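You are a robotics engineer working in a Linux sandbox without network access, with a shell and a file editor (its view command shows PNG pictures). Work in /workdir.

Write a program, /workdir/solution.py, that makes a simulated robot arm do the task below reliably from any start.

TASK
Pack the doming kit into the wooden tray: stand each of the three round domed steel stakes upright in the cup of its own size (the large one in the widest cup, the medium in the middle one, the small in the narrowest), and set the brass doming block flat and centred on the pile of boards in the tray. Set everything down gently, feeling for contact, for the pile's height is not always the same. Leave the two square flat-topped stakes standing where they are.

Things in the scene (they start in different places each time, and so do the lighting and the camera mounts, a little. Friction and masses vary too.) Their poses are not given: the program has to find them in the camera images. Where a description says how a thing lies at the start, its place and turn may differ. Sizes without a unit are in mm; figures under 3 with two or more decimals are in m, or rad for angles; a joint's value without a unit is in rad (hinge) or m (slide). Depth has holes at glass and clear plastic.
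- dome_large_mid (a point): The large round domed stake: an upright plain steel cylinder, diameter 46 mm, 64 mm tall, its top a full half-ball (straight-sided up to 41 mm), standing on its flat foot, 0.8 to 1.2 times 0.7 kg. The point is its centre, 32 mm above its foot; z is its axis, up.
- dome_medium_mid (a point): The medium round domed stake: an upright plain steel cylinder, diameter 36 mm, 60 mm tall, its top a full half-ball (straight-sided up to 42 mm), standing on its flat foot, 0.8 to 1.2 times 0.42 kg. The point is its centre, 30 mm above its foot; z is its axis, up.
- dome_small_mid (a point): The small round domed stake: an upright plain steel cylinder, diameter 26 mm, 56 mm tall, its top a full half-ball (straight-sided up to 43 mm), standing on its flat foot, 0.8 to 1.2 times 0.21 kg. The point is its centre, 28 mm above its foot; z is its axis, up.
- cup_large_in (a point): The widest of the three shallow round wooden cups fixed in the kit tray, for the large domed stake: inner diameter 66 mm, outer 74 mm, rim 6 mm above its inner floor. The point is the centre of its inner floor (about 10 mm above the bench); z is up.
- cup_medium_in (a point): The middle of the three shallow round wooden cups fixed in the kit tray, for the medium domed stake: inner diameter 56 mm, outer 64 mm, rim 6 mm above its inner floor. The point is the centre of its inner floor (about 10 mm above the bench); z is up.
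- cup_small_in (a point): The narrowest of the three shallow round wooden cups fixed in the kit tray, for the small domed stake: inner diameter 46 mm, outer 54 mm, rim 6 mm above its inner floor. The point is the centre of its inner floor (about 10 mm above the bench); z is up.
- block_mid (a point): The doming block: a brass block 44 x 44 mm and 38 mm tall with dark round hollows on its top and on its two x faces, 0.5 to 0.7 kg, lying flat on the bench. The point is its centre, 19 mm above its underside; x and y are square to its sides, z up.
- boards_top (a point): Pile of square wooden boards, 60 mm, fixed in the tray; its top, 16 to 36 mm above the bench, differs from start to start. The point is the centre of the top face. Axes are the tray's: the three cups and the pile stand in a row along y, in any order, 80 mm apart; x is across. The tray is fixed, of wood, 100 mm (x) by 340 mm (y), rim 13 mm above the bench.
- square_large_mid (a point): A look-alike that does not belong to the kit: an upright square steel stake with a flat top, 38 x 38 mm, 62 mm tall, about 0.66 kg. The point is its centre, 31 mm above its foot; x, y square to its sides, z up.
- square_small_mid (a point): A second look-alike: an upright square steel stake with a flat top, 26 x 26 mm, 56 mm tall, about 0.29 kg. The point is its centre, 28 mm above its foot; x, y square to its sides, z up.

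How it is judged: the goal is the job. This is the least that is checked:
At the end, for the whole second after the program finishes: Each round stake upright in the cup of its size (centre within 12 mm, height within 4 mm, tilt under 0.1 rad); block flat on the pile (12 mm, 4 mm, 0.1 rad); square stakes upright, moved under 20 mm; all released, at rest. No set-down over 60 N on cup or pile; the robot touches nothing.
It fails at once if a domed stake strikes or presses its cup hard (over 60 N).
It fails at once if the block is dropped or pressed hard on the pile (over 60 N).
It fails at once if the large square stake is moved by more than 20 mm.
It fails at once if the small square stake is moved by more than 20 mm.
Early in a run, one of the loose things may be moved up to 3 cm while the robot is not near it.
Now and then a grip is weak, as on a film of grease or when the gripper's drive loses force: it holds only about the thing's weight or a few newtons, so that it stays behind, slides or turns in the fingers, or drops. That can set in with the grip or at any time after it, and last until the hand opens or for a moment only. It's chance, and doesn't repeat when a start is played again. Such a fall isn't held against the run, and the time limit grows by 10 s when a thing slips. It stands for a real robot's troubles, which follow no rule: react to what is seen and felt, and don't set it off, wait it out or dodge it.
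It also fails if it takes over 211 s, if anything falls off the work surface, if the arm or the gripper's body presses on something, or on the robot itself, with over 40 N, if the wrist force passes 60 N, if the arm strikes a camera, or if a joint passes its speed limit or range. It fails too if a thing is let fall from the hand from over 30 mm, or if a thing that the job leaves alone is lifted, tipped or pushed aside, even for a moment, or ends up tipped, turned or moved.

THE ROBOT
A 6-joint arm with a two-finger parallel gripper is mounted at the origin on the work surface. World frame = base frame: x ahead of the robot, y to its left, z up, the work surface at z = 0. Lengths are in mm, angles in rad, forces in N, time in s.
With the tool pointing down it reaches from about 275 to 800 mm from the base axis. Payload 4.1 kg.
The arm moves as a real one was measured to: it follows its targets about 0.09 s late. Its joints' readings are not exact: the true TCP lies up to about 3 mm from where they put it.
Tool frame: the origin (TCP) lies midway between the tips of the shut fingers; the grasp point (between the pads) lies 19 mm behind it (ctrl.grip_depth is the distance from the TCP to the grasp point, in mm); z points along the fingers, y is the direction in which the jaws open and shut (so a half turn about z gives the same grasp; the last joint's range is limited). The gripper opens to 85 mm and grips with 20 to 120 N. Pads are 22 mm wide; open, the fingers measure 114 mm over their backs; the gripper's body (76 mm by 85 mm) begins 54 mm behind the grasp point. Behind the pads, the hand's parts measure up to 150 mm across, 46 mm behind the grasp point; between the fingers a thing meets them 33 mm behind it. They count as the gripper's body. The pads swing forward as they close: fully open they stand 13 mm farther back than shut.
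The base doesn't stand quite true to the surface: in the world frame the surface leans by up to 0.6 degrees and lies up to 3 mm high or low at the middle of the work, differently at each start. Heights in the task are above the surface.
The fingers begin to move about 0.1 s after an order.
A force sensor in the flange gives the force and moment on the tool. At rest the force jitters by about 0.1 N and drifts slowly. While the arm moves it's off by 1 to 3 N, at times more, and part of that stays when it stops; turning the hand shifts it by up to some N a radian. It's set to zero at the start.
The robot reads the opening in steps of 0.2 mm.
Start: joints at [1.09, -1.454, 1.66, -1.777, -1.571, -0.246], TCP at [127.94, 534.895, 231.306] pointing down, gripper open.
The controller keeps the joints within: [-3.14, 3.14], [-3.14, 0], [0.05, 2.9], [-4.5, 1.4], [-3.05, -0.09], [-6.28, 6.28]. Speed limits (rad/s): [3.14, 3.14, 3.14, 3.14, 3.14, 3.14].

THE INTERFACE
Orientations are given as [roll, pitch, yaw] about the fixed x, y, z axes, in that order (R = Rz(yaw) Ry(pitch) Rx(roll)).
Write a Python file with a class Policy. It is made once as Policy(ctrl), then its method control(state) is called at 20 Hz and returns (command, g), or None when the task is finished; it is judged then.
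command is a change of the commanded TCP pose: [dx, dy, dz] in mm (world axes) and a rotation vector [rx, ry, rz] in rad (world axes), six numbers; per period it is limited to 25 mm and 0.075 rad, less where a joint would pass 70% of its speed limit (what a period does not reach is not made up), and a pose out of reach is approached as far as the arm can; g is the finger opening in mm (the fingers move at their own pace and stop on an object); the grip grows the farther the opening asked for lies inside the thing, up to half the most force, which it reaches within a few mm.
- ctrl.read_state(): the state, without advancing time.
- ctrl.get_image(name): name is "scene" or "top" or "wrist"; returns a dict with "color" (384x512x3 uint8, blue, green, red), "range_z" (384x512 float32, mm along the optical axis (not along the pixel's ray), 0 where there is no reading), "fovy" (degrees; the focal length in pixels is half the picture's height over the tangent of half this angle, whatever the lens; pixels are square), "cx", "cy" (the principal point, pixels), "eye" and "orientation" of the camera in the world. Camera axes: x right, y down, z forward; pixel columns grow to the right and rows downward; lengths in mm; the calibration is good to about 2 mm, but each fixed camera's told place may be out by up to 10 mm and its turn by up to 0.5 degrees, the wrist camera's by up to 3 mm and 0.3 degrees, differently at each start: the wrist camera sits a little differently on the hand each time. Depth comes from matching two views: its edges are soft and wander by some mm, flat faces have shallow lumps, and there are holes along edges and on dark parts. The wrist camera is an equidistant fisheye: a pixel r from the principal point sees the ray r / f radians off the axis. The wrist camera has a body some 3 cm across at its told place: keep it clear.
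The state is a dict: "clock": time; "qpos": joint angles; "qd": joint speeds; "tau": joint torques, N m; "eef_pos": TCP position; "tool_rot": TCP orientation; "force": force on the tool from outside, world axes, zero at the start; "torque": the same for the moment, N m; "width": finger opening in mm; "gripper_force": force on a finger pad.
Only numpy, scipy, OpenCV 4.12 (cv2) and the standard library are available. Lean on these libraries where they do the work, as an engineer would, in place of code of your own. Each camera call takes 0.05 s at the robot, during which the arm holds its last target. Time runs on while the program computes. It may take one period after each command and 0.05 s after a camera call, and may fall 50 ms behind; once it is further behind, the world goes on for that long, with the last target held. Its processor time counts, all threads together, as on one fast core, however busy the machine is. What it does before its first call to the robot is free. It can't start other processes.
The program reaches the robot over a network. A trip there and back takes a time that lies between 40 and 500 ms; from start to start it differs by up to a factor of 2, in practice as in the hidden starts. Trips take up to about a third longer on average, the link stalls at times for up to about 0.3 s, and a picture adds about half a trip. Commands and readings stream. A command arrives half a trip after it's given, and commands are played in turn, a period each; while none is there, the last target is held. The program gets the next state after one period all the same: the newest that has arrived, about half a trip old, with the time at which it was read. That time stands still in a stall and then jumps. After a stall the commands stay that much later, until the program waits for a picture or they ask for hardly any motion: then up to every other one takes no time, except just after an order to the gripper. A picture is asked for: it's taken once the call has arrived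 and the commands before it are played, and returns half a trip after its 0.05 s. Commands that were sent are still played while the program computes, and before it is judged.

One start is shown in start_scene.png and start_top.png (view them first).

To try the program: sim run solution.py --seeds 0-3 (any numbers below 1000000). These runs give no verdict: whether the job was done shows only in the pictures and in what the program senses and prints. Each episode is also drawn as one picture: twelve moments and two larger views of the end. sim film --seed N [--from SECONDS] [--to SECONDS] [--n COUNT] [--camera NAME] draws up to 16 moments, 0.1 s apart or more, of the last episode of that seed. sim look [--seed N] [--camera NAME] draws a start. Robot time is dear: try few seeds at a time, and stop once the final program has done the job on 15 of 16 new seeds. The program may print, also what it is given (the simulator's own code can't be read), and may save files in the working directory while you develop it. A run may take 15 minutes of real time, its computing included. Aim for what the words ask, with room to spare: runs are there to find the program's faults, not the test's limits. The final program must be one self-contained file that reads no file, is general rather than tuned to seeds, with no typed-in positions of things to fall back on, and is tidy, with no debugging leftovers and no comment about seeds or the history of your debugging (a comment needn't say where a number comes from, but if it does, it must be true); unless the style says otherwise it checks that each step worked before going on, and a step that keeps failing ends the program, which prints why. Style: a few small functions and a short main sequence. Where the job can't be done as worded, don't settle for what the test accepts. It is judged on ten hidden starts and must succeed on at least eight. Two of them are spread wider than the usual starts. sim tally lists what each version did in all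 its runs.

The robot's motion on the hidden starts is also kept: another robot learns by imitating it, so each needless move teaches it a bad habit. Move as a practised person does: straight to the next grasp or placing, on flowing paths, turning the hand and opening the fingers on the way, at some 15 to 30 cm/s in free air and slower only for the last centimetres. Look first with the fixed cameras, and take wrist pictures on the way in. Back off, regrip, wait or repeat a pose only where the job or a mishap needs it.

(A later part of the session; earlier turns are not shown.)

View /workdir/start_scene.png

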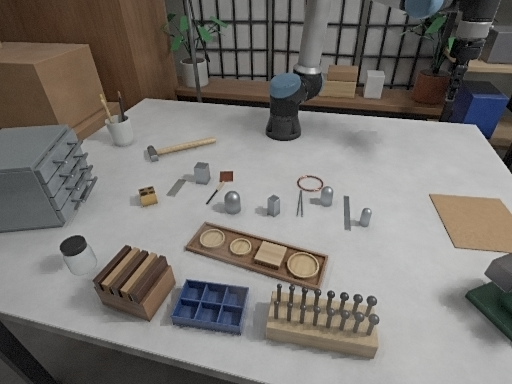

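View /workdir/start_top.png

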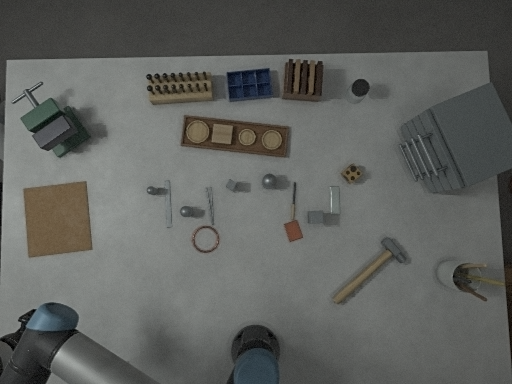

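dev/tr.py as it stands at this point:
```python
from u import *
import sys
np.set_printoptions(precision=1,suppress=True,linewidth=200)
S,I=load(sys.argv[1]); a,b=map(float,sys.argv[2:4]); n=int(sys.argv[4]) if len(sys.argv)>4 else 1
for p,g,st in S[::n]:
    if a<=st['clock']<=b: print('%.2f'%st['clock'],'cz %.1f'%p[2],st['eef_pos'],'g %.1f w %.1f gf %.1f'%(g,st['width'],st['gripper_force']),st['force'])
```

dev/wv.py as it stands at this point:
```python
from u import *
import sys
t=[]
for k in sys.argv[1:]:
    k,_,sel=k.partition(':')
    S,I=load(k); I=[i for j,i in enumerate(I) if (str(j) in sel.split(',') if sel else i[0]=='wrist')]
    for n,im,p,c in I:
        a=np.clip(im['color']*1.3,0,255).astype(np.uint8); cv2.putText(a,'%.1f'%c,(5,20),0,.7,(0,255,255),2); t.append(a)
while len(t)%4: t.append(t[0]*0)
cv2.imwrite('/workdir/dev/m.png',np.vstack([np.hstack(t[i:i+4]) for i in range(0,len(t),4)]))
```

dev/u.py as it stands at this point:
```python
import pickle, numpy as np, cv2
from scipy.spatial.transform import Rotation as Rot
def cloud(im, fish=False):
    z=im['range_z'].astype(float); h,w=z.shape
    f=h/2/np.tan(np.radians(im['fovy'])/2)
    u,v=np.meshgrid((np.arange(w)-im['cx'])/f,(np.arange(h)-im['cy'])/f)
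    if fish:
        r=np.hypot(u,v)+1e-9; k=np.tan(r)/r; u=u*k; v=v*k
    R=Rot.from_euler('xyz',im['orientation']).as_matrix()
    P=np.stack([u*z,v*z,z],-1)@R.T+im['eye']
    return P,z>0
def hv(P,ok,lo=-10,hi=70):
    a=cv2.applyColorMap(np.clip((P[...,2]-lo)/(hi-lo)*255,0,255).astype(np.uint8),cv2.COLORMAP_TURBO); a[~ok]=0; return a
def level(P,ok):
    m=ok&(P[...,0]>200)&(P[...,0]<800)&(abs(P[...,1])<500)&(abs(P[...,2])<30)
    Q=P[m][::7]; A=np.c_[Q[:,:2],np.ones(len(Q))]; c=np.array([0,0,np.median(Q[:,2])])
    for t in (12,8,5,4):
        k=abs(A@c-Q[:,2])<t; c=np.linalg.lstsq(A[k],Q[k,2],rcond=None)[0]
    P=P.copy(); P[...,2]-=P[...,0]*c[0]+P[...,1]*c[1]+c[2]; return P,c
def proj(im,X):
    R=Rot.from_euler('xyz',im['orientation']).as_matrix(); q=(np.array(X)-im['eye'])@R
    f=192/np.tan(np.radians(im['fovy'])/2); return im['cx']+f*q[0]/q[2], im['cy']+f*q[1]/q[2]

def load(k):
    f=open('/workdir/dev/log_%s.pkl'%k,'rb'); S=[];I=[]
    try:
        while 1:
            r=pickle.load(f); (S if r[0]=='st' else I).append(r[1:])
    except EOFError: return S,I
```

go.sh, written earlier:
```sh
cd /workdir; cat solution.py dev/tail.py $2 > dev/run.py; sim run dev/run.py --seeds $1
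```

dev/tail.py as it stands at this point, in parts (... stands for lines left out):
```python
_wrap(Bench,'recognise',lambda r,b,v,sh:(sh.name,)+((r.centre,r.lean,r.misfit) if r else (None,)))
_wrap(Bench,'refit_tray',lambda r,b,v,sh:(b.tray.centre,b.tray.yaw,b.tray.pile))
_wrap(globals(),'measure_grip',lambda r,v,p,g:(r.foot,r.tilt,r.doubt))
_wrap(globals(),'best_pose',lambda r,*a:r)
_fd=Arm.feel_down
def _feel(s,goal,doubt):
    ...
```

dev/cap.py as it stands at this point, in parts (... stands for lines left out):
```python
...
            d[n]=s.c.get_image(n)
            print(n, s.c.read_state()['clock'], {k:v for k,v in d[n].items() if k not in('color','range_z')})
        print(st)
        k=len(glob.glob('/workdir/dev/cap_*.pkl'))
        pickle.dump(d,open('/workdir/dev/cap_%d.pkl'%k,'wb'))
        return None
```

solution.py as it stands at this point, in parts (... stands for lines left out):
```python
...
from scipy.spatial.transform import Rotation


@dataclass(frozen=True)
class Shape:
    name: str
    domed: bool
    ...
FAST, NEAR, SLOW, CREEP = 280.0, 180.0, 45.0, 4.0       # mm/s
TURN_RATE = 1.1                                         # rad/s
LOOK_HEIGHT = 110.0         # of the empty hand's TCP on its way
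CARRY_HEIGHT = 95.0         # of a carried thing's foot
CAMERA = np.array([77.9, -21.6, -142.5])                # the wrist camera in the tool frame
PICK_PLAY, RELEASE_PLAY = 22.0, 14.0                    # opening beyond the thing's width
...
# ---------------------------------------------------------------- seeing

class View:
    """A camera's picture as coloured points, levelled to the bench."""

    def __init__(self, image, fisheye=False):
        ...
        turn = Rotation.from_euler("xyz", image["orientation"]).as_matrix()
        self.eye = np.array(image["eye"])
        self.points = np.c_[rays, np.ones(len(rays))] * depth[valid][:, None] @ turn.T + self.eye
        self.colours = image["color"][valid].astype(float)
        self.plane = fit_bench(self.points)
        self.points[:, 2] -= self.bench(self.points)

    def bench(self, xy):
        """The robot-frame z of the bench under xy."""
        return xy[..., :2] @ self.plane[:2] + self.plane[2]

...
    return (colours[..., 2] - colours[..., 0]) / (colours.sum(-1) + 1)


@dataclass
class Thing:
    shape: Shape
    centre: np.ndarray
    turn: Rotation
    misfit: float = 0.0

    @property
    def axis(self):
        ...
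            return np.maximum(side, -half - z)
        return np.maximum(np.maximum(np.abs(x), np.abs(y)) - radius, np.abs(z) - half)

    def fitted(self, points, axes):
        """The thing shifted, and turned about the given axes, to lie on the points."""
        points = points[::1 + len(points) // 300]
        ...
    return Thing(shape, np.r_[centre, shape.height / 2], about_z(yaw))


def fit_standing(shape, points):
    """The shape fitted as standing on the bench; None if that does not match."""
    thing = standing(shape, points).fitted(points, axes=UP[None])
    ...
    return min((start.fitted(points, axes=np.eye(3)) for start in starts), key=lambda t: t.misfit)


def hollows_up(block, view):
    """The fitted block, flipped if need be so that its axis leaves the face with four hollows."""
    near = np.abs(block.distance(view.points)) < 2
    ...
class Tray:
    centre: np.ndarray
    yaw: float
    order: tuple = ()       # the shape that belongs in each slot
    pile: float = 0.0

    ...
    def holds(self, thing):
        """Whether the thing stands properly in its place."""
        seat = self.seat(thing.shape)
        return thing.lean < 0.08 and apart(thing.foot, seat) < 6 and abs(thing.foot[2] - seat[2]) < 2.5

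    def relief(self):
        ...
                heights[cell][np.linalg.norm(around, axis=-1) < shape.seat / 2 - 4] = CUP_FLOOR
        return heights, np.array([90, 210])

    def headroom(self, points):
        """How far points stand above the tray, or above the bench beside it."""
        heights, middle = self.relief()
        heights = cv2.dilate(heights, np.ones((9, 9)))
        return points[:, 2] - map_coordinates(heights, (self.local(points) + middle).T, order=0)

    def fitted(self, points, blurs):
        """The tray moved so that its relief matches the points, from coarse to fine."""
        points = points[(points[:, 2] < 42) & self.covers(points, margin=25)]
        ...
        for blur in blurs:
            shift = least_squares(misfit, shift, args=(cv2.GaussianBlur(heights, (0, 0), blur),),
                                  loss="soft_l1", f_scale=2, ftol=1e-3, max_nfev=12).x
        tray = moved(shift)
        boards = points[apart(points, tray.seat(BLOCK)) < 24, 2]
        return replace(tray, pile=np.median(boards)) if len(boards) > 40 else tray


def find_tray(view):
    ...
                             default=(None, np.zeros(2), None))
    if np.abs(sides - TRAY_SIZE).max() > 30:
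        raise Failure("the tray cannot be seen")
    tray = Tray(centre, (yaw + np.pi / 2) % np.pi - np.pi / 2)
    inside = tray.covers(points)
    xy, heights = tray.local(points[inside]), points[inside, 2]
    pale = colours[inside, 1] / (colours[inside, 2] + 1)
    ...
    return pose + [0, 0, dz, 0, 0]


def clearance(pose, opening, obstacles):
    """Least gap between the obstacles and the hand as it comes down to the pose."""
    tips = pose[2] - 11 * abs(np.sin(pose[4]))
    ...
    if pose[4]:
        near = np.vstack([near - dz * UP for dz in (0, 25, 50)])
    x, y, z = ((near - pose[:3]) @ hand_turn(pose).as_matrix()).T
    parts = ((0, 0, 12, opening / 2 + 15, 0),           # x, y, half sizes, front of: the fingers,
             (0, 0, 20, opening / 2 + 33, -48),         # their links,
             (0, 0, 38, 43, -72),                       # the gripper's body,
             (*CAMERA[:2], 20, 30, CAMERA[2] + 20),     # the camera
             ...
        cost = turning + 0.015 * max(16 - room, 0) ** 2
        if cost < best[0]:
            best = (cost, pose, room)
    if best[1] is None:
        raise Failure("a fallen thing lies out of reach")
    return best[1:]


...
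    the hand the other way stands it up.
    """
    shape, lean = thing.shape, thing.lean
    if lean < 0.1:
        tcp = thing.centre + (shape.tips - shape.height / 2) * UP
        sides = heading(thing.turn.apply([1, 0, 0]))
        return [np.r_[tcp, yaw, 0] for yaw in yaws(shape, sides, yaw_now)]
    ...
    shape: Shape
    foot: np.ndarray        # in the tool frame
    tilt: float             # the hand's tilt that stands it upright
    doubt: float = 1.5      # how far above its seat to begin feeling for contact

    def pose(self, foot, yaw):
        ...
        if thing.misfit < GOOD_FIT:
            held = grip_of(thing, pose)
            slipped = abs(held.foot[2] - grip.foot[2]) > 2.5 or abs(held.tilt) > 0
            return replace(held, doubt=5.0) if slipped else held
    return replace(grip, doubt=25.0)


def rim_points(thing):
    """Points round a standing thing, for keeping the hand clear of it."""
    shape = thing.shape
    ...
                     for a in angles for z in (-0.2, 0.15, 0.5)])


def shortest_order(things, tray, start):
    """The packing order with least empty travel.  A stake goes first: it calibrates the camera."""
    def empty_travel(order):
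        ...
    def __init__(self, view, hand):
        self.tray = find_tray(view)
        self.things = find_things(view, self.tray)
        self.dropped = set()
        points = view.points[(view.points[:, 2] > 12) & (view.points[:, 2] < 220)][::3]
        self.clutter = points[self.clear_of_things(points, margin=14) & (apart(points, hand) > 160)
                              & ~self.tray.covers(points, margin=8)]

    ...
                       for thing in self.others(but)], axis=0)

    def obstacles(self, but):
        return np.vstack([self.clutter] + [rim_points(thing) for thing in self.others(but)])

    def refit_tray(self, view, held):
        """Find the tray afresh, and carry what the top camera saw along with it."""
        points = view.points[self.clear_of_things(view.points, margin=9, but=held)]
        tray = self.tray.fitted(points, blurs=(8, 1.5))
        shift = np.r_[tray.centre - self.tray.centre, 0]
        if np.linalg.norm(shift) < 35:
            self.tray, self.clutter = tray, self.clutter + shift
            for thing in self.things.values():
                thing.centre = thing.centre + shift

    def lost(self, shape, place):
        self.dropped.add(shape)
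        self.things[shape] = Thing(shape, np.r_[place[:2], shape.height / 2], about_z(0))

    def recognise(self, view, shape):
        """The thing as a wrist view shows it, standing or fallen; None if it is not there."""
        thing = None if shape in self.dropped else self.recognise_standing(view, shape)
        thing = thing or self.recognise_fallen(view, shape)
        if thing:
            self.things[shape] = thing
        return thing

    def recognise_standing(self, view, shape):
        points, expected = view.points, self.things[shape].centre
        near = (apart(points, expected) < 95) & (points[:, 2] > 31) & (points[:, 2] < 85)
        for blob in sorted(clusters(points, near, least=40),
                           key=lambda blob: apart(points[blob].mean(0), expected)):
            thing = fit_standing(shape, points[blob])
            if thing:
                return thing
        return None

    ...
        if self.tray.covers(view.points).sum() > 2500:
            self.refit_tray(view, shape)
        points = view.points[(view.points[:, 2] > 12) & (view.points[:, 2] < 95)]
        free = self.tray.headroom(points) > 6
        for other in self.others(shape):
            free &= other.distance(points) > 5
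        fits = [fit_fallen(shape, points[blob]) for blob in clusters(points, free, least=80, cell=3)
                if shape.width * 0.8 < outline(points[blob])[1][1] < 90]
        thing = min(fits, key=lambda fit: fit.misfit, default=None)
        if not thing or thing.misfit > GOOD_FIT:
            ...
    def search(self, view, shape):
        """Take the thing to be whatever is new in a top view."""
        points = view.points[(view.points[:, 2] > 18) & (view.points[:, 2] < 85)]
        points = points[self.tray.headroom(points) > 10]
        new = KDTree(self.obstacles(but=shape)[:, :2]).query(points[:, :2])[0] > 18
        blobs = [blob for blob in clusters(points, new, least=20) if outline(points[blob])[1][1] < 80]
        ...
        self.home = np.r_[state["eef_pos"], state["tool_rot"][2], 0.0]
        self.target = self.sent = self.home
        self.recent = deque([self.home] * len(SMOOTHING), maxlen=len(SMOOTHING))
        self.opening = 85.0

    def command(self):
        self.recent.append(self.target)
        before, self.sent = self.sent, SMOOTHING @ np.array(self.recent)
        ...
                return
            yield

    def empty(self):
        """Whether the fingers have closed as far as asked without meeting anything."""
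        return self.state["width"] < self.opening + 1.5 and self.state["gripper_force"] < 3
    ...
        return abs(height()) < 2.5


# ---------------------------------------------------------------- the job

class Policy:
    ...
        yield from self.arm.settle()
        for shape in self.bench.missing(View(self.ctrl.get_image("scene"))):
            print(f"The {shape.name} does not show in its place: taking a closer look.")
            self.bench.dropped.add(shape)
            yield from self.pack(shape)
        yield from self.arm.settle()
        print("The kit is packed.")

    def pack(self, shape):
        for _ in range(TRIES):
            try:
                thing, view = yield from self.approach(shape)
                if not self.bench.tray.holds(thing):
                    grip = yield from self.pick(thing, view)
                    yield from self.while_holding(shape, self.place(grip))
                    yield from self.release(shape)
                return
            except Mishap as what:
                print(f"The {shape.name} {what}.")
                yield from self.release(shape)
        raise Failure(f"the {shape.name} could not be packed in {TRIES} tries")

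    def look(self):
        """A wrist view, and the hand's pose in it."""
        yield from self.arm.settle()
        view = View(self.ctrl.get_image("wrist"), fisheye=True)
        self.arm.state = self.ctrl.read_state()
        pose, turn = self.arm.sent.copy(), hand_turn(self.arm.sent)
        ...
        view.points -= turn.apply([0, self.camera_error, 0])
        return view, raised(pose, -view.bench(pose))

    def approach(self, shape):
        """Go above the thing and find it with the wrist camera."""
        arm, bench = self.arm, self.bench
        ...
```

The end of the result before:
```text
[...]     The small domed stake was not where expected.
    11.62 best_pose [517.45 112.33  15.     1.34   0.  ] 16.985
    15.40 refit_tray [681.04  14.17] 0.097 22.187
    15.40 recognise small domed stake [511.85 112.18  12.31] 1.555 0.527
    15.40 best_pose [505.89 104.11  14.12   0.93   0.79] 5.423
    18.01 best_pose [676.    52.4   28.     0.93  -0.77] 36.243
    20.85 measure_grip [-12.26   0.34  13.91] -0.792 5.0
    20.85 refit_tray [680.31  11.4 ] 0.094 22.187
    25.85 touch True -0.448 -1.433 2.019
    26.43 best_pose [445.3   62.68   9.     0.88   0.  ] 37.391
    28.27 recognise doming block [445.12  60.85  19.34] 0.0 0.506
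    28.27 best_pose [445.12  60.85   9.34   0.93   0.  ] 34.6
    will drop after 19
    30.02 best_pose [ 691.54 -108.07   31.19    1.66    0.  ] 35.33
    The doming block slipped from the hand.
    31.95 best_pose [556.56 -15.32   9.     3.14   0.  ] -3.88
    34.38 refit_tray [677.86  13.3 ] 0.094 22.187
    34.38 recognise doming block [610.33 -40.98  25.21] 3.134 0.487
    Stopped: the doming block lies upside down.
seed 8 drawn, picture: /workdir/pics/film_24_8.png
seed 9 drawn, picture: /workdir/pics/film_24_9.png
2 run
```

```bash
cd /workdir/dev; python3 tr.py 3992_41 8.8 11.4 2; python3 wv.py 3842_24:3,4,5,6,7,8 3992_41:5,6,7,13,14,15
```

View /workdir/dev/m.png

View /workdir/pics/film_24_8.png

```text
8.92 cz 17.3 [415.5 294.4  17.4] g 28.0 w 34.2 gf 60.9 [1.3 0.8 3.5]
9.02 cz 21.4 [415.5 294.4  17.4] g 28.0 w 34.2 gf 60.9 [1.9 0.6 4.9]
9.09 cz 34.8 [415.5 294.4  17.4] g 28.0 w 34.2 gf 60.9 [1.8 0.7 4.9]
9.22 cz 57.6 [415.4 294.4  17.4] g 28.0 w 34.2 gf 60.8 [2.4 0.9 2.6]
9.29 cz 82.7 [415.  294.2  17.6] g 28.0 w 34.2 gf 60.0 [ 1.3  0.7 -4.9]
9.40 cz 101.2 [414.6 294.   23. ] g 28.0 w 34.2 gf 60.0 [ 1.9  0.2 -6.3]
9.51 cz 109.5 [414.6 294.   39.3] g 28.0 w 34.2 gf 60.0 [ 0.5  1.1 -6.1]
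9.61 cz 111.0 [415.  294.   62.7] g 28.0 w 34.2 gf 60.1 [ 0.8  0.2 -4.1]
9.70 cz 111.0 [416.9 292.1  84.6] g 28.0 w 34.2 gf 60.1 [-0.6  0.6 -2.9]
9.79 cz 111.0 [422.5 285.  100.8] g 28.0 w 34.2 gf 60.1 [ 0.3  1.  -1.5]
9.91 cz 111.0 [436.8 266.4 109.6] g 28.0 w 34.2 gf 60.1 [ 0.2  0.7 -2.8]
10.01 cz 111.0 [452.9 245.3 110.7] g 28.0 w 34.2 gf 60.0 [ 0.9  0.8 -4.4]
10.12 cz 111.0 [471.3 221.3 110.7] g 28.0 w 34.7 gf 36.2 [ 0.7  0.9 -3.3]
10.21 cz 111.0 [486.9 200.9 110.7] g 28.0 w 33.8 gf 64.8 [ 0.8  0.  -4.9]
10.32 cz 111.0 [505.4 176.9 110.7] g 28.0 w 33.8 gf 64.8 [ 2.2  0.5 -4.8]
10.38 cz 111.0 [515.3 164.  110.7] g 28.0 w 33.8 gf 64.8 [ 1.5  0.5 -4.2]
10.49 cz 111.0 [535.2 138.1 110.7] g 28.0 w 33.8 gf 64.8 [ 0.   0.2 -5.1]
10.62 cz 111.0 [556.5 110.4 110.6] g 28.0 w 33.8 gf 64.8 [ 1.6  0.6 -3.5]
10.70 cz 111.0 [570.7  91.9 110.7] g 28.0 w 33.8 gf 64.8 [ 0.7  0.4 -4.4]
10.82 cz 111.0 [590.6  66.  110.6] g 28.0 w 33.8 gf 64.8 [ 1.3 -0.2 -4.3]
10.91 cz 110.8 [605.6  46.5 110.6] g 28.0 w 33.8 gf 64.8 [ 1.1 -0.8 -4.7]
11.40 cz 108.3 [628.1  17.  110.5] g 28.0 w 33.8 gf 64.9 [ 1.1  1.1 -4.8]
```

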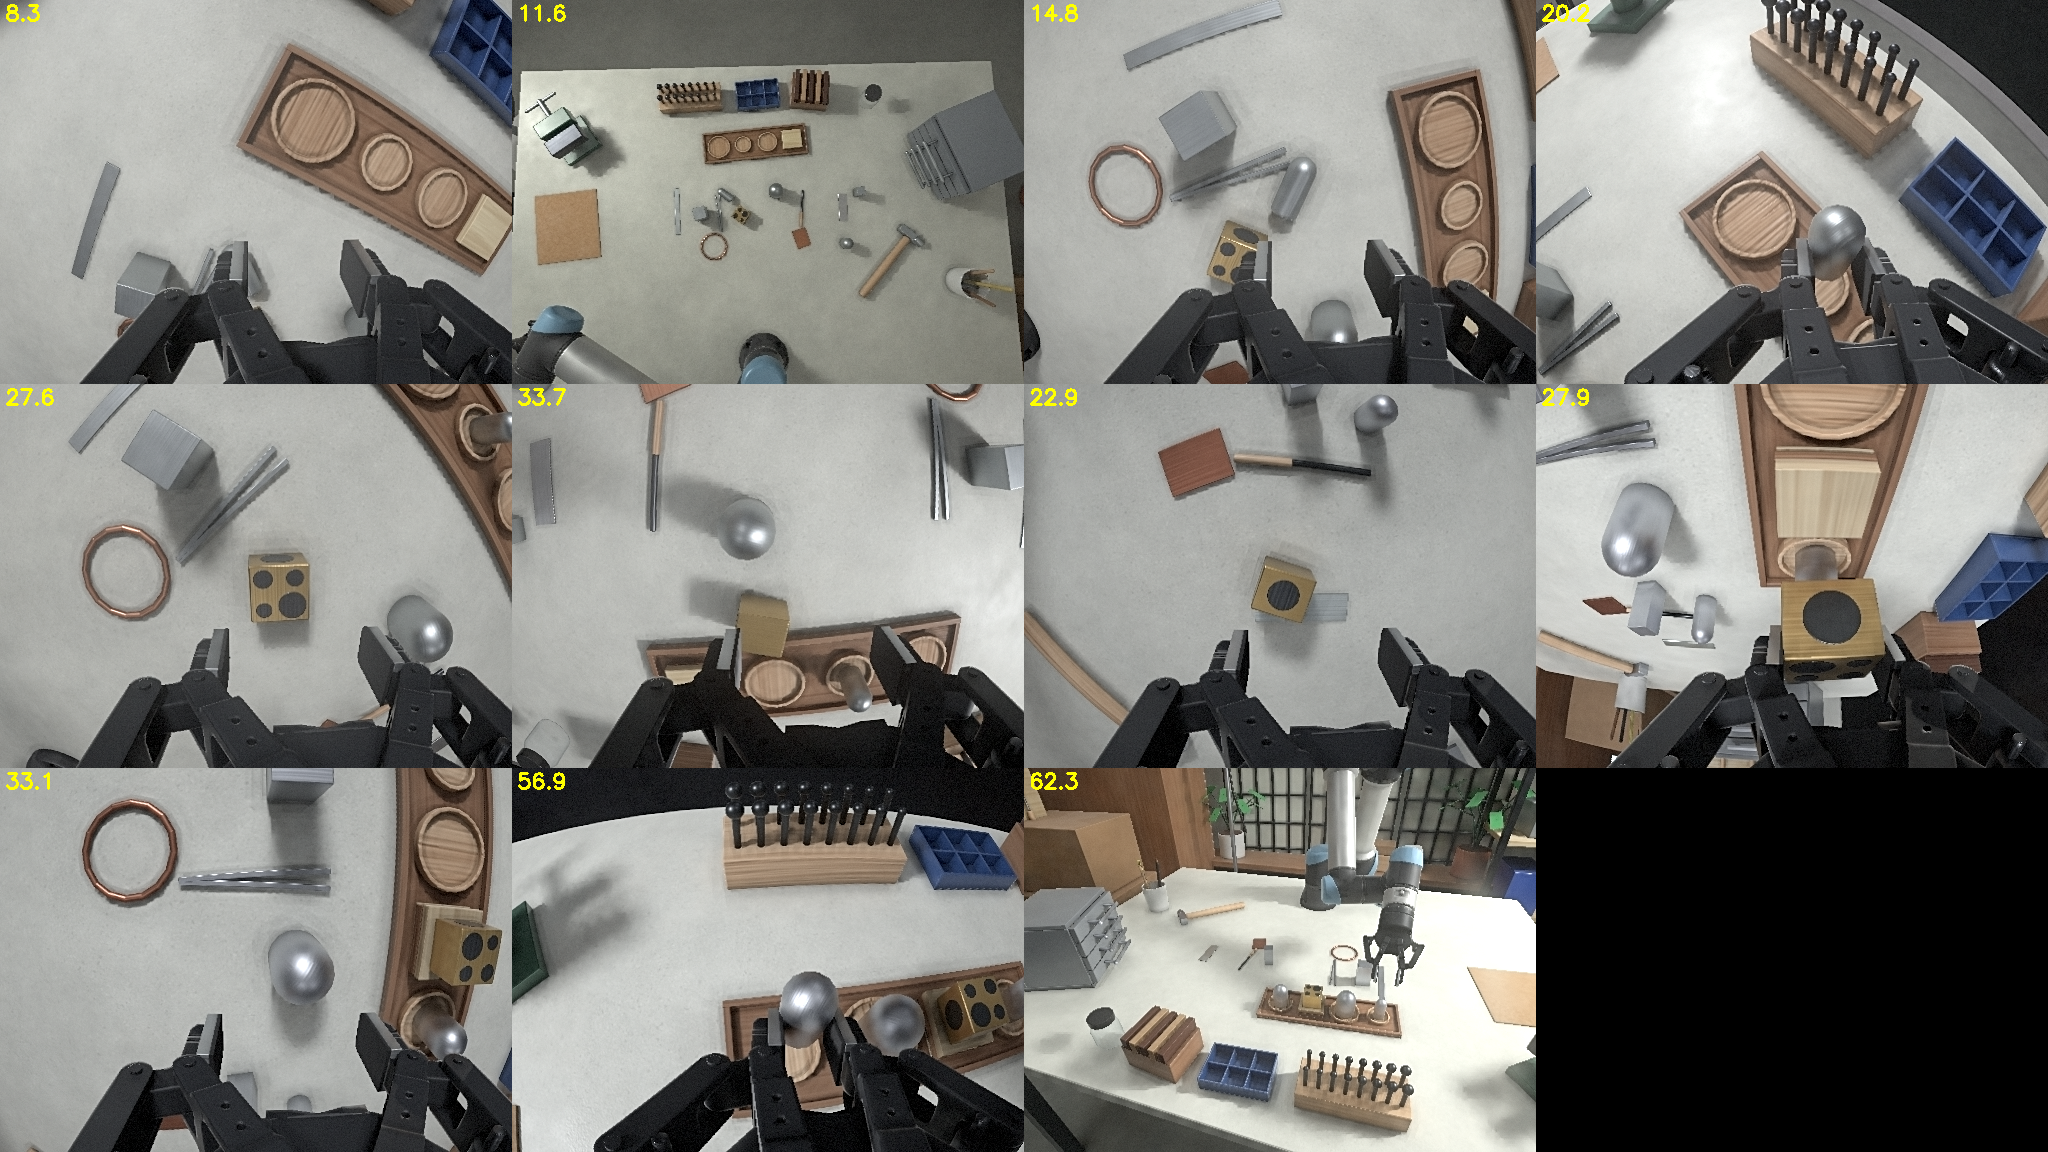

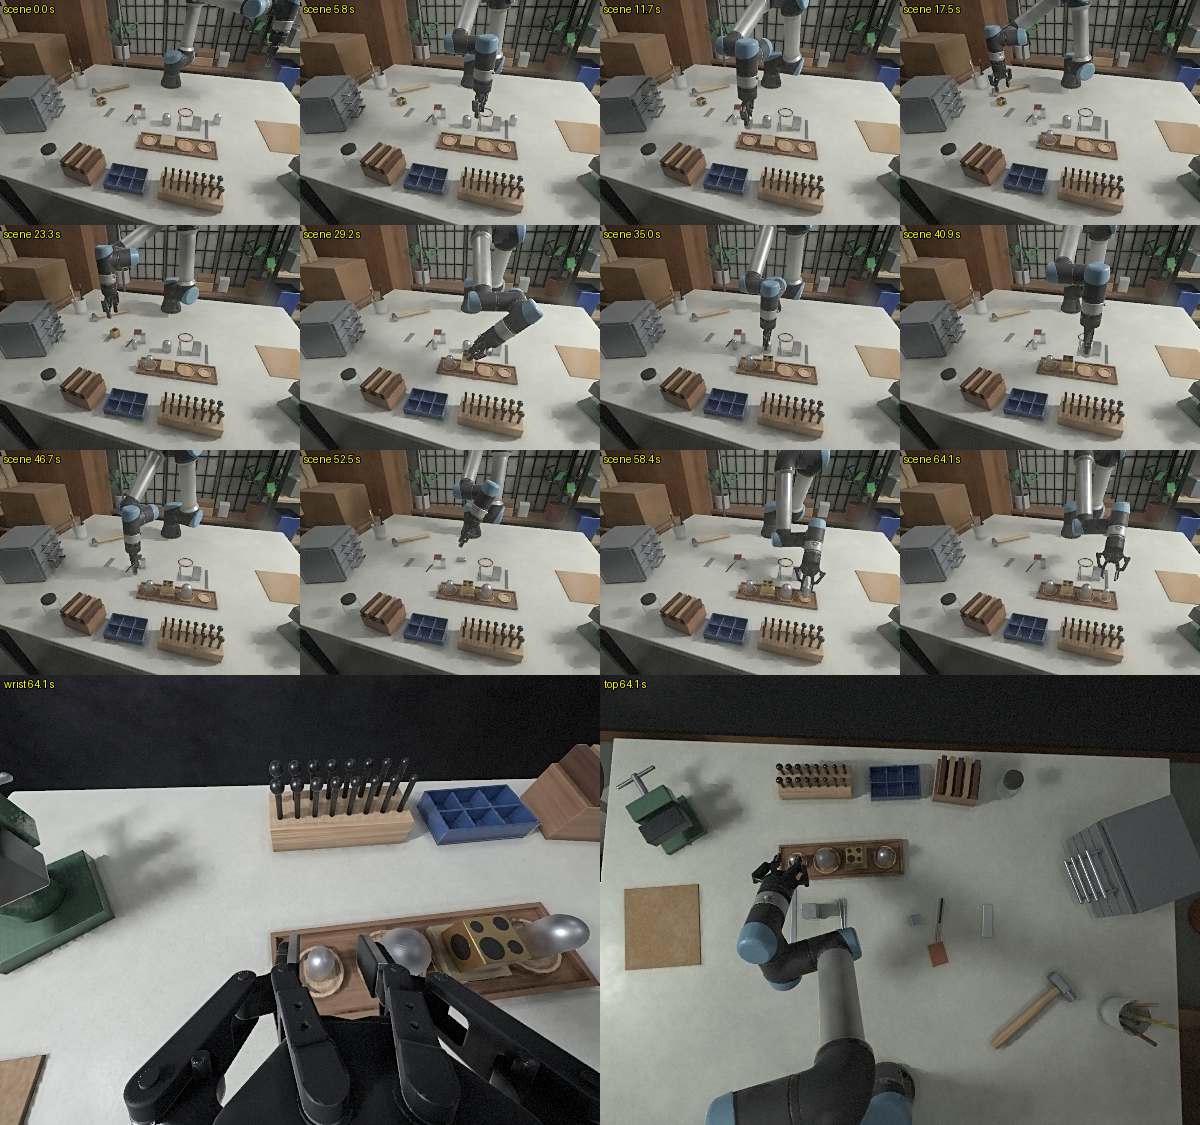

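```bash
cd /workdir; python3 - <<'E'
s=open('solution.py').read()
def rep(a,b):
    global s
    assert s.count(a)==1,(s.count(a),a); s=s.replace(a,b)
def between(a,b,new):
    global s
    i=s.index(a); j=s.index(b,i) if b else len(s); s=s[:i]+new+s[j:]
rep("TRIES = 5","UPRIGHT, INVERTED = 0.1, 2.2                            # leans from the vertical, rad\nTRIES = 7")
rep('''        self.colours = image["color"][valid].astype(float)
        self.plane = fit_bench(self.points)
        self.points[:, 2] -= self.bench(self.points)
''','''        self.plane = fit_bench(self.points)
        self.points[:, 2] -= self.bench(self.points)
        colours = image["color"][valid]
        self.colours = 100.0 * colours / np.median(colours[np.abs(self.points[:, 2]) < 2][::7], 0)
''')
rep('''"""A camera's picture as coloured points, levelled to the bench."""''','''"""A camera's picture as coloured points, levelled and white-balanced to the bench."""''')
rep('''    misfit: float = 0.0
''','''    misfit: float = 0.0     # infinite if its place is only a guess
''')
between("def fit_standing(","def hollows_up(",'''def fit_upright(shape, points):
    return standing(shape, points).fitted(points, axes=UP[None])


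def fit_fallen(shape, points, tray):
    """The shape fitted in any attitude, starting from upright and from lying each way."""
    centre, _, yaw = outline(points)
    top = np.percentile(points[:, 2], 97)
    upright = standing(shape, points)
    upright.centre[2] = top - shape.height / 2
    lying = [Thing(shape, np.r_[centre, top - shape.width / 2],
                   Rotation.from_euler("yz", [np.pi / 2, yaw + k * np.pi / 2])) for k in range(4)]
    fits = [start.fitted(points, axes=np.eye(3)) for start in [upright] + lying]
    fits.append(upright.fitted(points, axes=UP[None]))

    def unlikeliness(thing):
        afloat = abs(tray.headroom(thing.filling(), play=0).min())
        return thing.misfit + 0.05 * min(afloat, 6) + 0.06 * (thing.lean > 1e-3)

    return min(fits, key=unlikeliness)


''')
rep('''    def fitted(self, points, axes):''','''    def filling(self):
        """A lattice of points that fills the thing."""
        size = np.array([self.shape.width, self.shape.width, self.shape.height])
        lattice = np.mgrid[-4:5, -4:5, -4:5].reshape(3, -1).T * size / 8
        points = self.turn.apply(lattice) + self.centre
        return points[self.distance(points) < 0.5]

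    def fitted(self, points, axes):''')
between("    def headroom(","    def fitted(self, points, blurs)",'''    def headroom(self, points, play):
        """How far points stand above the tray, widened by play, or above the bench beside it."""
        heights, middle = self.relief()
        heights = cv2.dilate(heights, np.ones((2 * play + 1, 2 * play + 1)))
        return points[:, 2] - map_coordinates(heights, (self.local(points) + middle).T, order=0)

''')
rep('''        tray = moved(shift)
        boards = points[apart(points, tray.seat(BLOCK)) < 24, 2]
        return replace(tray, pile=np.median(boards)) if len(boards) > 40 else tray
''','''        return moved(shift)
''')
rep("    tray = Tray(centre, (yaw + np.pi / 2) % np.pi - np.pi / 2)\n","    tray = Tray(centre, (yaw + np.pi / 2) % np.pi - np.pi / 2, order=(MEDIUM,) * 4)\n    tray = tray.fitted(points, blurs=(5,))\n")
rep("    order: tuple = ()       #","    order: tuple            #")
rep("return thing.lean < 0.08 and","return thing.lean < 0.05 and")
rep('''    parts = ((0, 0, 12, opening / 2 + 15, 0),           # x, y, half sizes, front of: the fingers,
''','''    pads = -pad_retreat(opening - PICK_PLAY)
    parts = ((0, 0, 12, opening / 2 + 15, pads),        # x, y, half sizes, front of: the fingers,
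''')
rep('''def clearance(''','''def pad_retreat(opening):
    """About how far the fingertips stand behind the TCP."""
    return 13 * (opening / 85) ** 2


def clearance(''')
rep('''    if best[1] is None:
        raise Failure("a fallen thing lies out of reach")
''','')
rep("    if lean < 0.1:\n","    if lean < UPRIGHT:\n")
rep('''@dataclass
class Grip:''','''def ways_to_grip(thing, yaw_now):
    """Yield (model, span between the pads, poses), best first.

    The model's axis is what will point up when it is set down.  Where the thing
    cannot be stood up in one go, the model is a cube, to be set aside on the bench.
    """
    shape = thing.shape
    cube = replace(shape, domed=False, height=shape.width)
    if thing.lean > INVERTED:
        for k in range(4):
            on_side = thing.turn * Rotation.from_euler("yz", [np.pi / 2, k * np.pi / 2])
            model = Thing(cube, thing.centre, on_side)
            yield model, shape.width, grasps(model, yaw_now)
        return
    yield thing, shape.width, grasps(thing, yaw_now)
    if thing.lean > 1:
        for span, across in ((shape.width, 0), (shape.height, np.pi / 2)):
            tcp = thing.centre - (6 + pad_retreat(span)) * UP
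            poses = [np.r_[tcp, heading(thing.axis) + across + half * np.pi, 0] for half in (0, 1)]
            yield Thing(cube, thing.centre, about_z(0)), span, poses


def plan_grasp(thing, obstacles, yaw_now):
    """The first way to grip with ample room, or else the roomiest: model, span, opening, pose."""
    plans = []
    for model, span, poses in ways_to_grip(thing, yaw_now):
        for opening in (min(span + PICK_PLAY, 85), span + RELEASE_PLAY):
            pose, room = best_pose(poses, opening, obstacles, yaw_now)
            plans.append((room, (model, span, opening, pose)))
            if room > 4:
                return plans[-1][1]
    room, plan = max(plans, key=lambda plan: plan[0])
    if room < -1:
        raise Failure(f"there is no room to grip the {thing.shape.name}")
    return plan


@dataclass
class Grip:''')
rep("    doubt: float = 1.5      # how far above its seat to begin feeling for contact","    doubt: float = 0.0      # how much lower than this the foot may hang")
rep("return replace(held, doubt=5.0) if slipped else held","return replace(held, doubt=3.0) if slipped else held")
between("def rim_points(","def shortest_order","")
rep("[rim_points(thing) for thing in self.others(but)]","[thing.filling() for thing in self.others(but)]")
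rep("        self.dropped = set()\n","        self.dropped = set()\n        self.origins = {}       # where each thing stood: a free spot once it is picked up\n")
rep('''        shift = np.r_[tray.centre - self.tray.centre, 0]
        if np.linalg.norm(shift) < 35:
            self.tray, self.clutter = tray, self.clutter + shift
            for thing in self.things.values():
                thing.centre = thing.centre + shift
''','''        shift = np.r_[tray.centre - self.tray.centre, 0]
        if np.linalg.norm(shift) > 35:
            raise Failure("the wrist camera does not see the tray where it was")
        self.tray, self.clutter = tray, self.clutter + shift
        for thing in self.things.values():
            thing.centre = thing.centre + shift

    def measure_pile(self, view):
        boards = view.points[(apart(view.points, self.tray.seat(BLOCK)) < 25) & (view.points[:, 2] < 42)]
        if len(boards) > 40:
            self.tray.pile = np.median(boards[:, 2])
''')
rep("np.r_[place[:2], shape.height / 2], about_z(0))","np.r_[place[:2], shape.height / 2], about_z(0), np.inf)")
rep('''        if thing:
            self.things[shape] = thing
        return thing
''','''        if thing:
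            self.things[shape] = thing
            self.origins.setdefault(shape, thing.centre * [1, 1, 0])
        return thing
''')
rep('''            thing = fit_standing(shape, points[blob])
            if thing:
''','''            thing = fit_upright(shape, points[blob])
            if thing.misfit < GOOD_FIT and abs(thing.foot[2]) < 2.5:
''')
rep("self.tray.headroom(points) > 6","self.tray.headroom(points, play=4) > 6")
rep("self.tray.headroom(points) > 10","self.tray.headroom(points, play=8) > 10")
rep('''[fit_fallen(shape, points[blob]) for blob in clusters(points, free, least=80, cell=3)
                if shape.width * 0.8 < outline(points[blob])[1][1] < 90]''','''[fit_fallen(shape, points[blob], self.tray) for blob in clusters(points, free, least=60, cell=3)
                if shape.width * 0.8 < outline(points[blob])[1][1] < 90]''')
rep("        self.opening = 85.0\n","        self.opening = 85.0\n        self.closed = False\n")
between("    def empty(self):","# ---------------------------------------------------------------- the job",'''    def close(self, span):
        """Grip something of the given width; True if the fingers stopped on it."""
        self.opening, self.closed = span - SQUEEZE, True
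        yield from self.wait(2.0, until=lambda: self.state["width"] < span + 0.5)
        return abs(self.state["width"] - span) < 5

    def let_go(self):
        """Open the hand, if it is closed, and lift it clear."""
        if self.closed:
            self.opening, self.closed = self.opening + SQUEEZE + RELEASE_PLAY, False
            yield from self.wait(0.2)
        yield from self.rise(LOOK_HEIGHT)

    def empty(self):
        """Whether the fingers have closed as far as asked without meeting anything."""
        return self.state["width"] < self.opening + 1.5 and self.state["gripper_force"] < 3

    def set_down(self, goal, doubt):
        """Lower the held thing until contact is felt, at the goal or up to doubt above it.

        Returns how far above the goal that was, or None if the thing stirred in the
        fingers on the way.  Readings are old when they arrive, so wherever contact
        is in doubt the target stays within LEAD of the last reading.
        """
        before = self.state

        def height():
            return self.state["eef_pos"][2] - goal[2]

        def touching():
            return self.state["force"][2] - before["force"][2] > (TOUCH if height() < 1 else KNOCK)

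        def stirred():
            return height() > 4 and (abs(self.state["gripper_force"] - before["gripper_force"]) > 4
                                     or abs(self.state["width"] - before["width"]) > 0.4)

        for dz, speed in ((40, NEAR), (9, NEAR), (1.5, SLOW), (-0.8, CREEP)):
            for _ in self.move(raised(goal, doubt + dz), speed):
                if stirred():
                    return None
                if touching():
                    break
                yield
        while not touching() and height() > -5:
            slack = self.target[2] - (goal[2] + height() - LEAD)
            self.target = raised(self.target, -np.clip(slack, 0, CREEP * PERIOD))
            yield
        self.target = raised(self.target, max(goal[2] + height() - LEAD - self.target[2], 0))
        return height()


''')
rep('''            self.bench.dropped.add(shape)
            yield from self.pack(shape)''','''            self.bench.lost(shape, self.bench.tray.seat(shape))
            yield from self.pack(shape)''')
between("    def pack(self","    def look(self",'''    def pack(self, shape):
        for _ in range(TRIES):
            try:
                thing, view = yield from self.approach(shape)
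                if self.bench.tray.holds(thing):
                    return
                grip = yield from self.pick(thing, view)
                carry = self.place(grip) if grip.shape is shape else self.set_aside(shape, grip)
                packed = yield from self.while_holding(shape, carry)
            except Mishap as what:
                print(f"The {shape.name} {what}.")
                packed = False
            yield from self.arm.let_go()
            if packed:
                return
        raise Failure(f"the {shape.name} could not be packed in {TRIES} tries")

''')
between("    def approach(self",None,'''    def viewpoint(self, thing):
        """Above the thing, ready to grip; or, if its place is a guess, high up for a wide view."""
        yaw = self.arm.target[3]
        if np.isinf(thing.misfit):
            return np.r_[thing.centre[:2] - about_z(yaw).apply([40, 0, 0])[:2], SEARCH_HEIGHT, yaw, 0]
        poses = [pose for _, _, poses in ways_to_grip(thing, yaw) for pose in poses if pose[4] >= 0]
        grasp, _ = best_pose(poses, self.arm.opening, self.bench.obstacles(but=thing.shape), yaw)
        return np.r_[thing.centre[:2], LOOK_HEIGHT, yaw if grasp is None else grasp[3], 0]

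    def approach(self, shape):
        """Go above the thing and find it with the wrist camera, standing or lying at rest."""
        arm, bench = self.arm, self.bench
        arm.opening = shape.width + PICK_PLAY
        for _ in range(TRIES):
            before = bench.things[shape]
            yield from arm.move(self.viewpoint(before), FAST)
            view, _ = yield from self.look()
            thing = bench.recognise(view, shape)
            if not thing:
                print(f"The {shape.name} is not where expected: looking from above.")
                yield from arm.rise(SEARCH_HEIGHT)
                yield from arm.move(arm.home, FAST)
                yield from arm.settle()
                bench.search(View(self.ctrl.get_image("top")), shape)
            elif thing.lean < UPRIGHT and apart(thing.centre, before.centre) < 70:
                return thing, view
            elif np.isfinite(before.misfit) and apart(thing.centre, before.centre) < 6:
                return thing, view
        raise Failure(f"the {shape.name} cannot be found at rest")

    def pick(self, thing, view):
        arm = self.arm
        seen = view.points[(view.points[:, 2] > 5) & (view.points[:, 2] < 85)][::2]
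        obstacles = np.vstack([self.bench.obstacles(but=thing.shape), seen[thing.distance(seen) > 7]])
        model, span, arm.opening, grasp = plan_grasp(thing, obstacles, arm.target[3])
        grip = grip_of(model, grasp)
        grasp = raised(grasp, view.bench(grasp))
        in_line = apart(grasp, arm.target) < 20 and np.abs(grasp - arm.target)[3:].max() < 0.3
        yield from arm.move(raised(grasp, 65 if in_line else 90), NEAR)
        yield from arm.move(raised(grasp, 8), NEAR)
        yield from arm.move(grasp, 2 * SLOW)
        yield from arm.settle()
        if not (yield from arm.close(span)):
            self.bench.lost(thing.shape, thing.centre)
            raise Mishap("was not gripped")
        return grip

    def while_holding(self, shape, steps):
        """Run the steps and return their result; break off if the hand loses the thing."""
        trail = deque(maxlen=4)
        while True:
            trail.append(self.arm.state["eef_pos"])
            if self.arm.empty():
                self.bench.lost(shape, trail[0])
                raise Mishap("slipped from the hand")
            try:
                yield next(steps)
            except StopIteration as done:
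                return done.value

    def carry(self, shape, grip, spot, square_to):
        """Bring the held thing above the spot, the right way up."""
        arm = self.arm
        poses = [grip.pose(spot, yaw) for yaw in yaws(shape, square_to, arm.target[3])]
        opening = arm.opening + SQUEEZE + RELEASE_PLAY
        goal, _ = best_pose(poses, opening, self.bench.obstacles(but=shape), arm.target[3])
        above = raised(goal, CARRY_HEIGHT - spot[2])
        yield from arm.rise(above[2])
        yield from arm.move(above, FAST)
        return (yield from self.look())

    def place(self, grip):
        """Set the held thing on its seat; True if it needs no checking by a closer look."""
        bench, shape = self.bench, grip.shape
        for _ in range(TRIES):
            view, pose = yield from self.carry(shape, grip, bench.tray.seat(shape), bench.tray.yaw)
            grip = measure_grip(view, pose, grip)
            if abs(grip.tilt - pose[4]) > 0.2:
                continue
            bench.refit_tray(view, shape)
            if shape is BLOCK:
                bench.measure_pile(view)
            seat = bench.tray.seat(shape)
            goal = grip.pose(seat, pose[3])
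            height = yield from self.arm.set_down(raised(goal, view.bench(goal)), grip.doubt)
            if height is None:
                print(f"The {shape.name} stirred in the fingers.")
                continue
            if shape.domed:
                self.camera_error += grip.foot[1]
            bench.things[shape] = Thing(shape, seat + shape.height / 2 * UP, about_z(bench.tray.yaw))
            if abs(height) < 2.5 and abs(grip.tilt) < 0.2:
                return True
            bench.dropped.add(shape)
            return False
        raise Failure(f"the {shape.name} keeps shifting in the fingers")

    def set_aside(self, shape, grip):
        """Put an awkwardly fallen thing down where it first stood, to grip it better there."""
        spot = self.bench.origins[shape]
        doubt = max(self.bench.things[shape].centre[2] - shape.width / 2, 0) + 5
        view, pose = yield from self.carry(shape, grip, spot, 0.0)
        goal = grip.pose(spot, pose[3])
        while (yield from self.arm.set_down(raised(goal, view.bench(goal)), doubt)) is None:
            doubt = 25.0
            yield
        self.bench.lost(shape, spot)
        return False
''')
rep("CARRY_HEIGHT = 95.0","SEARCH_HEIGHT = 180.0\nCARRY_HEIGHT = 95.0")
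open('solution.py','w').write(s)
t=open('dev/tail.py').read()
t=t.replace("feel_down","set_down").replace("_wrap(globals(),'best_pose',lambda r,*a:r)","_wrap(globals(),'plan_grasp',lambda r,t,o,y:(r[0] is t,*r[1:],clearance(r[3],r[2],o)))")
open('dev/tail.py','w').write(t)
E
cat > dev/t2.py <<'E'
import sys,glob,pickle,time; sys.path.insert(0,'/workdir')
from solution import *
from u import load
np.set_printoptions(suppress=True,precision=2,linewidth=200)
for fn in sorted(glob.glob('/workdir/dev/cap_*.pkl')):
    d=pickle.load(open(fn,'rb')); b=Bench(View(d['top']),np.array([128,535,231.]))
    print(b.tray.centre,[s.name[:3] for s in b.tray.order],[b.things[s].centre[:2].round() for s in SHAPES],len(b.clutter))
for k,j,sh in (('3842_24',8,BLOCK),('3992_41',5,BLOCK),('3842_24',5,SMALL),('3992_41',2,MEDIUM),('3992_41',8,LARGE)):
    S,I=load(k); b=Bench(View(I[0][1]),np.array([128,535,231.])); b.lost(sh,np.zeros(3)); t=time.process_time()
    th=b.recognise(View(I[j][1],True),sh); print(th and (th.centre,th.axis,th.misfit),time.process_time()-t)
E
cd dev; OMP_NUM_THREADS=1 python3 t2.py; bash go.sh 9-11 dev/drop.py
```

```text
[666.35  28.39] ['lar', 'sma', 'med', 'dom'] [array([ 541., -198.]), array([429., 213.]), array([545., 130.]), array([480.,   8.]), array([ 420., -310.]), array([432., 319.])] 6298
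[ 678.79 -135.31] ['dom', 'sma', 'lar', 'med'] [array([571., -83.]), array([ 379., -217.]), array([528., 326.]), array([602., 299.]), array([502.,  63.]), array([ 450., -335.])] 6488
[629.88  20.21] ['dom', 'lar', 'med', 'sma'] [array([ 461., -391.]), array([365., 416.]), array([408., 222.]), array([ 573., -255.]), array([508.,  70.]), array([488., -39.])] 6155
[ 675.01 -102.28] ['med', 'dom', 'lar', 'sma'] [array([522., 399.]), array([526., -28.]), array([ 348., -420.]), array([537.,  73.]), array([437., -80.]), array([ 473., -231.])] 6253
[632.86  61.61] ['sma', 'med', 'dom', 'lar'] [array([ 509., -207.]), array([493.,  18.]), array([401., 303.]), array([ 483., -353.]), array([440., 207.]), array([416.,  46.])] 6292
[684.31  17.7 ] ['med', 'lar', 'sma', 'dom'] [array([561., 171.]), array([423., -63.]), array([557., -81.]), array([467.,  20.]), array([445., 368.]), array([ 439., -327.])] 6284
[686.42  -9.93] ['lar', 'dom', 'med', 'sma'] [array([567., -56.]), array([575., 277.]), array([ 501., -444.]), array([479., -27.]), array([ 446., -206.]), array([465., 352.])] 6297
[ 630.52 -109.41] ['dom', 'lar', 'sma', 'med'] [array([ 435., -194.]), array([498.,  51.]), array([339., 364.]), array([471., -11.]), array([433., 182.]), array([ 399., -356.])] 6522
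[619.65 136.72] ['med', 'dom', 'lar', 'sma'] [array([475.,  61.]), array([402., 309.]), array([517., -96.]), array([ 390., -359.]), array([473., 211.]), array([458., -72.])] 6352
[687.92  13.65] ['dom', 'med', 'sma', 'lar'] [array([525., -46.]), array([ 368., -282.]), array([533., 203.]), array([453.,  65.]), array([461., 191.]), array([ 517., -311.])] 6224
(array([607.36, -40.1 ,  22.23]), array([ 0.98, -0.19, -0.  ]), np.float64(0.4875345050428594)) 0.10527090000000006
(array([ 443.27, -241.62,   23.43]), array([-0.32, -0.95,  0.05]), np.float64(0.4616025382052182)) 0.035247620000000035
(array([511.85, 112.17,  12.31]), array([0.59, 0.8 , 0.02]), np.float64(0.5272210642496659)) 0.12688657000000014
(array([414.82, 294.33,  29.78]), array([0., 0., 1.]), np.float64(0.43517332567403955)) 0.09909634
(array([492.53,  73.75,  32.01]), array([0., 0., 1.]), np.float64(0.4641442618374546)) 0.13290695999999969
seed 9: ran (75.67 s, 0.79 s of it while the program computed)
  peaks (forces smoothed over 0.04 s; joint_speed as a share of its limit): {'wrist_N': 13.83, 'joint_speed': 0.46}
  printed:
    log 3842_24
    3.45 recognise small domed stake [524.74 202.02  27.83] 0.0 0.386
    3.45 plan_grasp True 26 48.0 [524.74 202.02  14.83   0.55   0.  ] 16.503
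    will drop after 8
    The small domed stake slipped from the hand.
    8.43 refit_tray [681.19  13.99] 0.092 22.457
    8.43 recognise small domed stake [499.79 240.94  12.1 ] 1.59 0.495
    9.85 recognise small domed stake [499.83 240.57  12.07] 1.583 0.508
    9.85 plan_grasp True 26 40.0 [505.04 232.06  14.21  -1.02  -0.79] 5.995
    16.00 measure_grip [11.66  0.5  14.31] 0.8 3.0
    16.00 refit_tray [678.88  11.35] 0.087 22.457
    20.19 touch -0.96 -0.96 -1.919 2.877
    22.48 refit_tray [678.71  12.19] 0.092 22.457
    22.48 recognise small domed stake [675.74  51.93  37.92] 0.0 0.429
    24.49 recognise doming block [443.22  60.61  19.36] 0.0 0.518
    24.49 plan_grasp True 44 66.0 [443.22  60.61   9.36  -0.61   0.  ] 19.139
    will drop after 11
    The doming block slipped from the hand.
    29.84 recognise doming block [479.61  25.1   19.36] 0.0 0.509
    29.84 plan_grasp True 44 66.0 [479.61  25.1    9.36  -0.62   0.  ] 22.94
    34.43 measure_grip [0.62 0.   9.45] 0.0 0.0
    34.43 refit_tray [677.94  11.65] 0.096 22.457
    35.83 touch 0.312 0.312 -0.688 -1.397
    37.43 refit_tray [677.87  11.58] 0.095 22.244
    37.43 recognise doming block [ 689.64 -105.71   41.42] 0.0 0.457
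    39.94 recognise medium domed stake [ 346.81 -268.92   29.9 ] 0.0 0.432
    39.94 plan_grasp True 36 58.0 [ 346.81 -268.92   15.9     0.1     0.  ] 52.857
    will drop after 14
    The medium domed stake slipped from the hand.
    45.32 recognise medium domed stake [ 401.42 -231.12   29.86] 0.0 0.51
    45.32 plan_grasp True 36 58.0 [ 401.42 -231.12   15.86    0.1     0.  ] 45.725
    50.23 measure_grip [-0.76  0.06 16.48] 0.0 0.0
    50.23 refit_tray [678.81  12.18] 0.094 22.244
    51.99 touch 0.009 0.009 -0.948 0.796
    53.53 refit_tray [678.63  12.44] 0.094 22.244
    53.53 recognise medium domed stake [682.88 -27.87  40.09] 0.0 0.443
    55.16 recognise large domed stake [517.77 -50.96  32.02] 0.0 0.42
    55.16 plan_grasp True 46 68.0 [517.77 -50.96  19.02   0.1    0.  ] 71.426
    will drop after 22
    59.20 measure_grip [ 0. -0. 19.] 0.0 25.0
    59.20 refit_tray [680.    12.58] 0.094 22.244
    The large domed stake slipped from the hand.
    61.25 refit_tray [679.35  13.47] 0.093 22.244
    61.25 recognise large domed stake [574.66  60.35  22.69] 1.582 0.523
    62.84 refit_tray [679.68  13.62] 0.097 22.244
    62.84 recognise large domed stake [575.74  59.98  22.67] 1.576 0.43
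    62.84 plan_grasp True 46 68.0 [587.54  67.52  20.74   0.57  -0.79] 16.163
    68.22 measure_grip [14.31 -0.36 11.9 ] 0.79 3.0
    68.22 refit_tray [678.53  13.46] 0.09 22.244
    71.19 touch -0.402 -0.402 -1.372 -3.893
    73.59 refit_tray [680.19  12.74] 0.094 22.244
    73.59 recognise large domed stake [669.27 132.74  42.07] 0.0 0.468
    The kit is packed.
seed 10: ran (80.83 s, 0.86 s of it while the program computed)
  peaks (forces smoothed over 0.04 s; joint_speed as a share of its limit): {'wrist_N': 13.32, 'joint_speed': 0.53}
  printed:
    log 4085_201
    3.36 recognise large domed stake [466.71 193.87  31.48] 0.0 0.459
    3.36 plan_grasp True 46 68.0 [466.71 193.87  18.48   1.34   0.  ] 65.283
    will drop after 13
    The large domed stake slipped from the hand.
    8.32 refit_tray [646.83  14.84] -0.095 17.443
    8.32 recognise large domed stake [573.8  219.73  22.2 ] 1.576 0.474
    9.95 refit_tray [648.61  15.76] -0.094 17.443
    9.95 recognise large domed stake [575.3  220.48  22.41] 1.568 0.46
    9.95 plan_grasp True 46 68.0 [566.34 209.72  24.37   0.88   0.79] 11.931
    15.43 measure_grip [-13.9   -3.12  14.17] -0.796 3.0
    15.43 refit_tray [648.38  14.6 ] -0.095 17.443
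    18.73 touch -1.276 -1.276 -2.226 -2.458
    21.07 refit_tray [649.3   12.54] -0.093 17.443
    21.07 recognise large domed stake [654.6   51.89  41.53] 0.0 0.452
    22.94 recognise medium domed stake [449.7   40.76  29.48] 0.0 0.456
    22.94 plan_grasp True 36 58.0 [449.7   40.76  15.48   0.88   0.  ] 64.031
    will drop after 7
    The medium domed stake slipped from the hand.
    27.75 refit_tray [647.69  14.87] -0.093 17.443
    27.75 recognise medium domed stake [450.07  36.09  29.58] 0.0 0.506
    27.75 plan_grasp True 36 58.0 [450.07  36.09  15.58   0.88   0.  ] 64.287
    32.33 measure_grip [ 0.07  0.37 17.51] 0.0 0.0
    32.33 refit_tray [647.54  11.6 ] -0.093 17.443
    34.74 touch -1.051 -1.051 -1.997 2.848
    36.33 refit_tray [647.17  11.54] -0.09 17.443
    36.33 recognise medium domed stake [ 636.34 -107.95   39.52] 0.0 0.432
    38.40 recognise doming block [ 395.38 -183.03   19.13] 0.0 0.522
    38.40 plan_grasp True 44 66.0 [ 395.38 -183.03    9.13    1.64    0.  ] 29.23
    will drop after 8
    The doming block slipped from the hand.
    43.43 recognise doming block [ 397.82 -208.67   19.13] 0.0 0.531
    43.43 plan_grasp True 44 66.0 [ 397.82 -208.67    9.13    1.6     0.  ] 48.615
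    The doming block slipped from the hand.
    48.40 recognise doming block [ 397.9  -210.     19.11] 0.0 0.631
    48.40 plan_grasp True 44 66.0 [ 397.9  -210.      9.11    1.52    0.  ] 53.69
    53.11 measure_grip [ 1.51 -0.   10.66] 0.0 0.0
    53.11 refit_tray [648.92  12.83] -0.097 17.443
    54.88 touch -0.707 -0.707 -1.6 -0.855
    56.46 refit_tray [648.83  12.41] -0.094 18.973
    56.46 recognise doming block [645.06 -27.3   37.76] 0.0 0.479
    58.06 recognise small domed stake [531.47 -94.66  27.47] 0.0 0.435
    58.06 plan_grasp True 26 48.0 [531.47 -94.66  14.47   1.47   0.  ] 16.383
    will drop after 12
    The small domed stake slipped from the hand.
    63.40 refit_tray [647.62  12.16] -0.096 18.973
    63.40 recognise small domed stake [454.87  61.35  12.19] 1.57 0.58
    65.25 refit_tray [648.37  14.66] -0.096 18.973
    65.25 recognise small domed stake [439.39  79.28  12.15] 1.578 0.459
    66.42 refit_tray [648.31  14.6 ] -0.094 18.973
    66.42 recognise small domed stake [438.99  80.18  11.94] 1.577 0.469
    66.42 plan_grasp True 26 48.0 [432.44  72.64  14.     0.86   0.79] 14.267
    72.02 measure_grip [-12.94  -0.12  13.8 ] -0.792 3.0
    72.02 refit_tray [651.59  13.81] -0.092 18.973
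    76.27 touch -1.415 -1.415 -2.399 2.567
    78.67 refit_tray [649.85  12.85] -0.093 18.973
    78.67 recognise small domed stake [662.44 131.83  37.75] 0.0 0.447
    The kit is packed.
seed 11: ran (12.36 s, 0.27 s of it while the program computed)
  peaks (forces smoothed over 0.04 s; joint_speed as a share of its limit): {'wrist_N': 6.57, 'joint_speed': 0.33}
  printed:
    log 3631_76
    3.52 recognise medium domed stake [538.66  75.04  30.1 ] 0.0 0.439
    3.52 plan_grasp True 36 58.0 [538.66  75.04  16.1    0.55   0.  ] 13.416
    will drop after 22
    8.05 measure_grip [ 0. -0. 16.] 0.0 25.0
    8.05 refit_tray [616.69 -91.23] -0.133 32.973
    The medium domed stake slipped from the hand.
    9.61 refit_tray [617.24 -90.63] -0.129 32.973
    9.61 recognise medium domed stake [506.68 -80.63  17.59] 1.569 0.474
    10.78 refit_tray [617.24 -91.08] -0.129 32.973
    10.78 recognise medium domed stake [506.92 -80.38  17.74] 1.592 0.426
    Stopped: there is no room to grip the medium domed stake.
seed 9 drawn, picture: /workdir/pics/film_27_9.png
seed 10 drawn, picture: /workdir/pics/film_27_10.png
seed 11 drawn, picture: /workdir/pics/film_27_11.png
3 run
```

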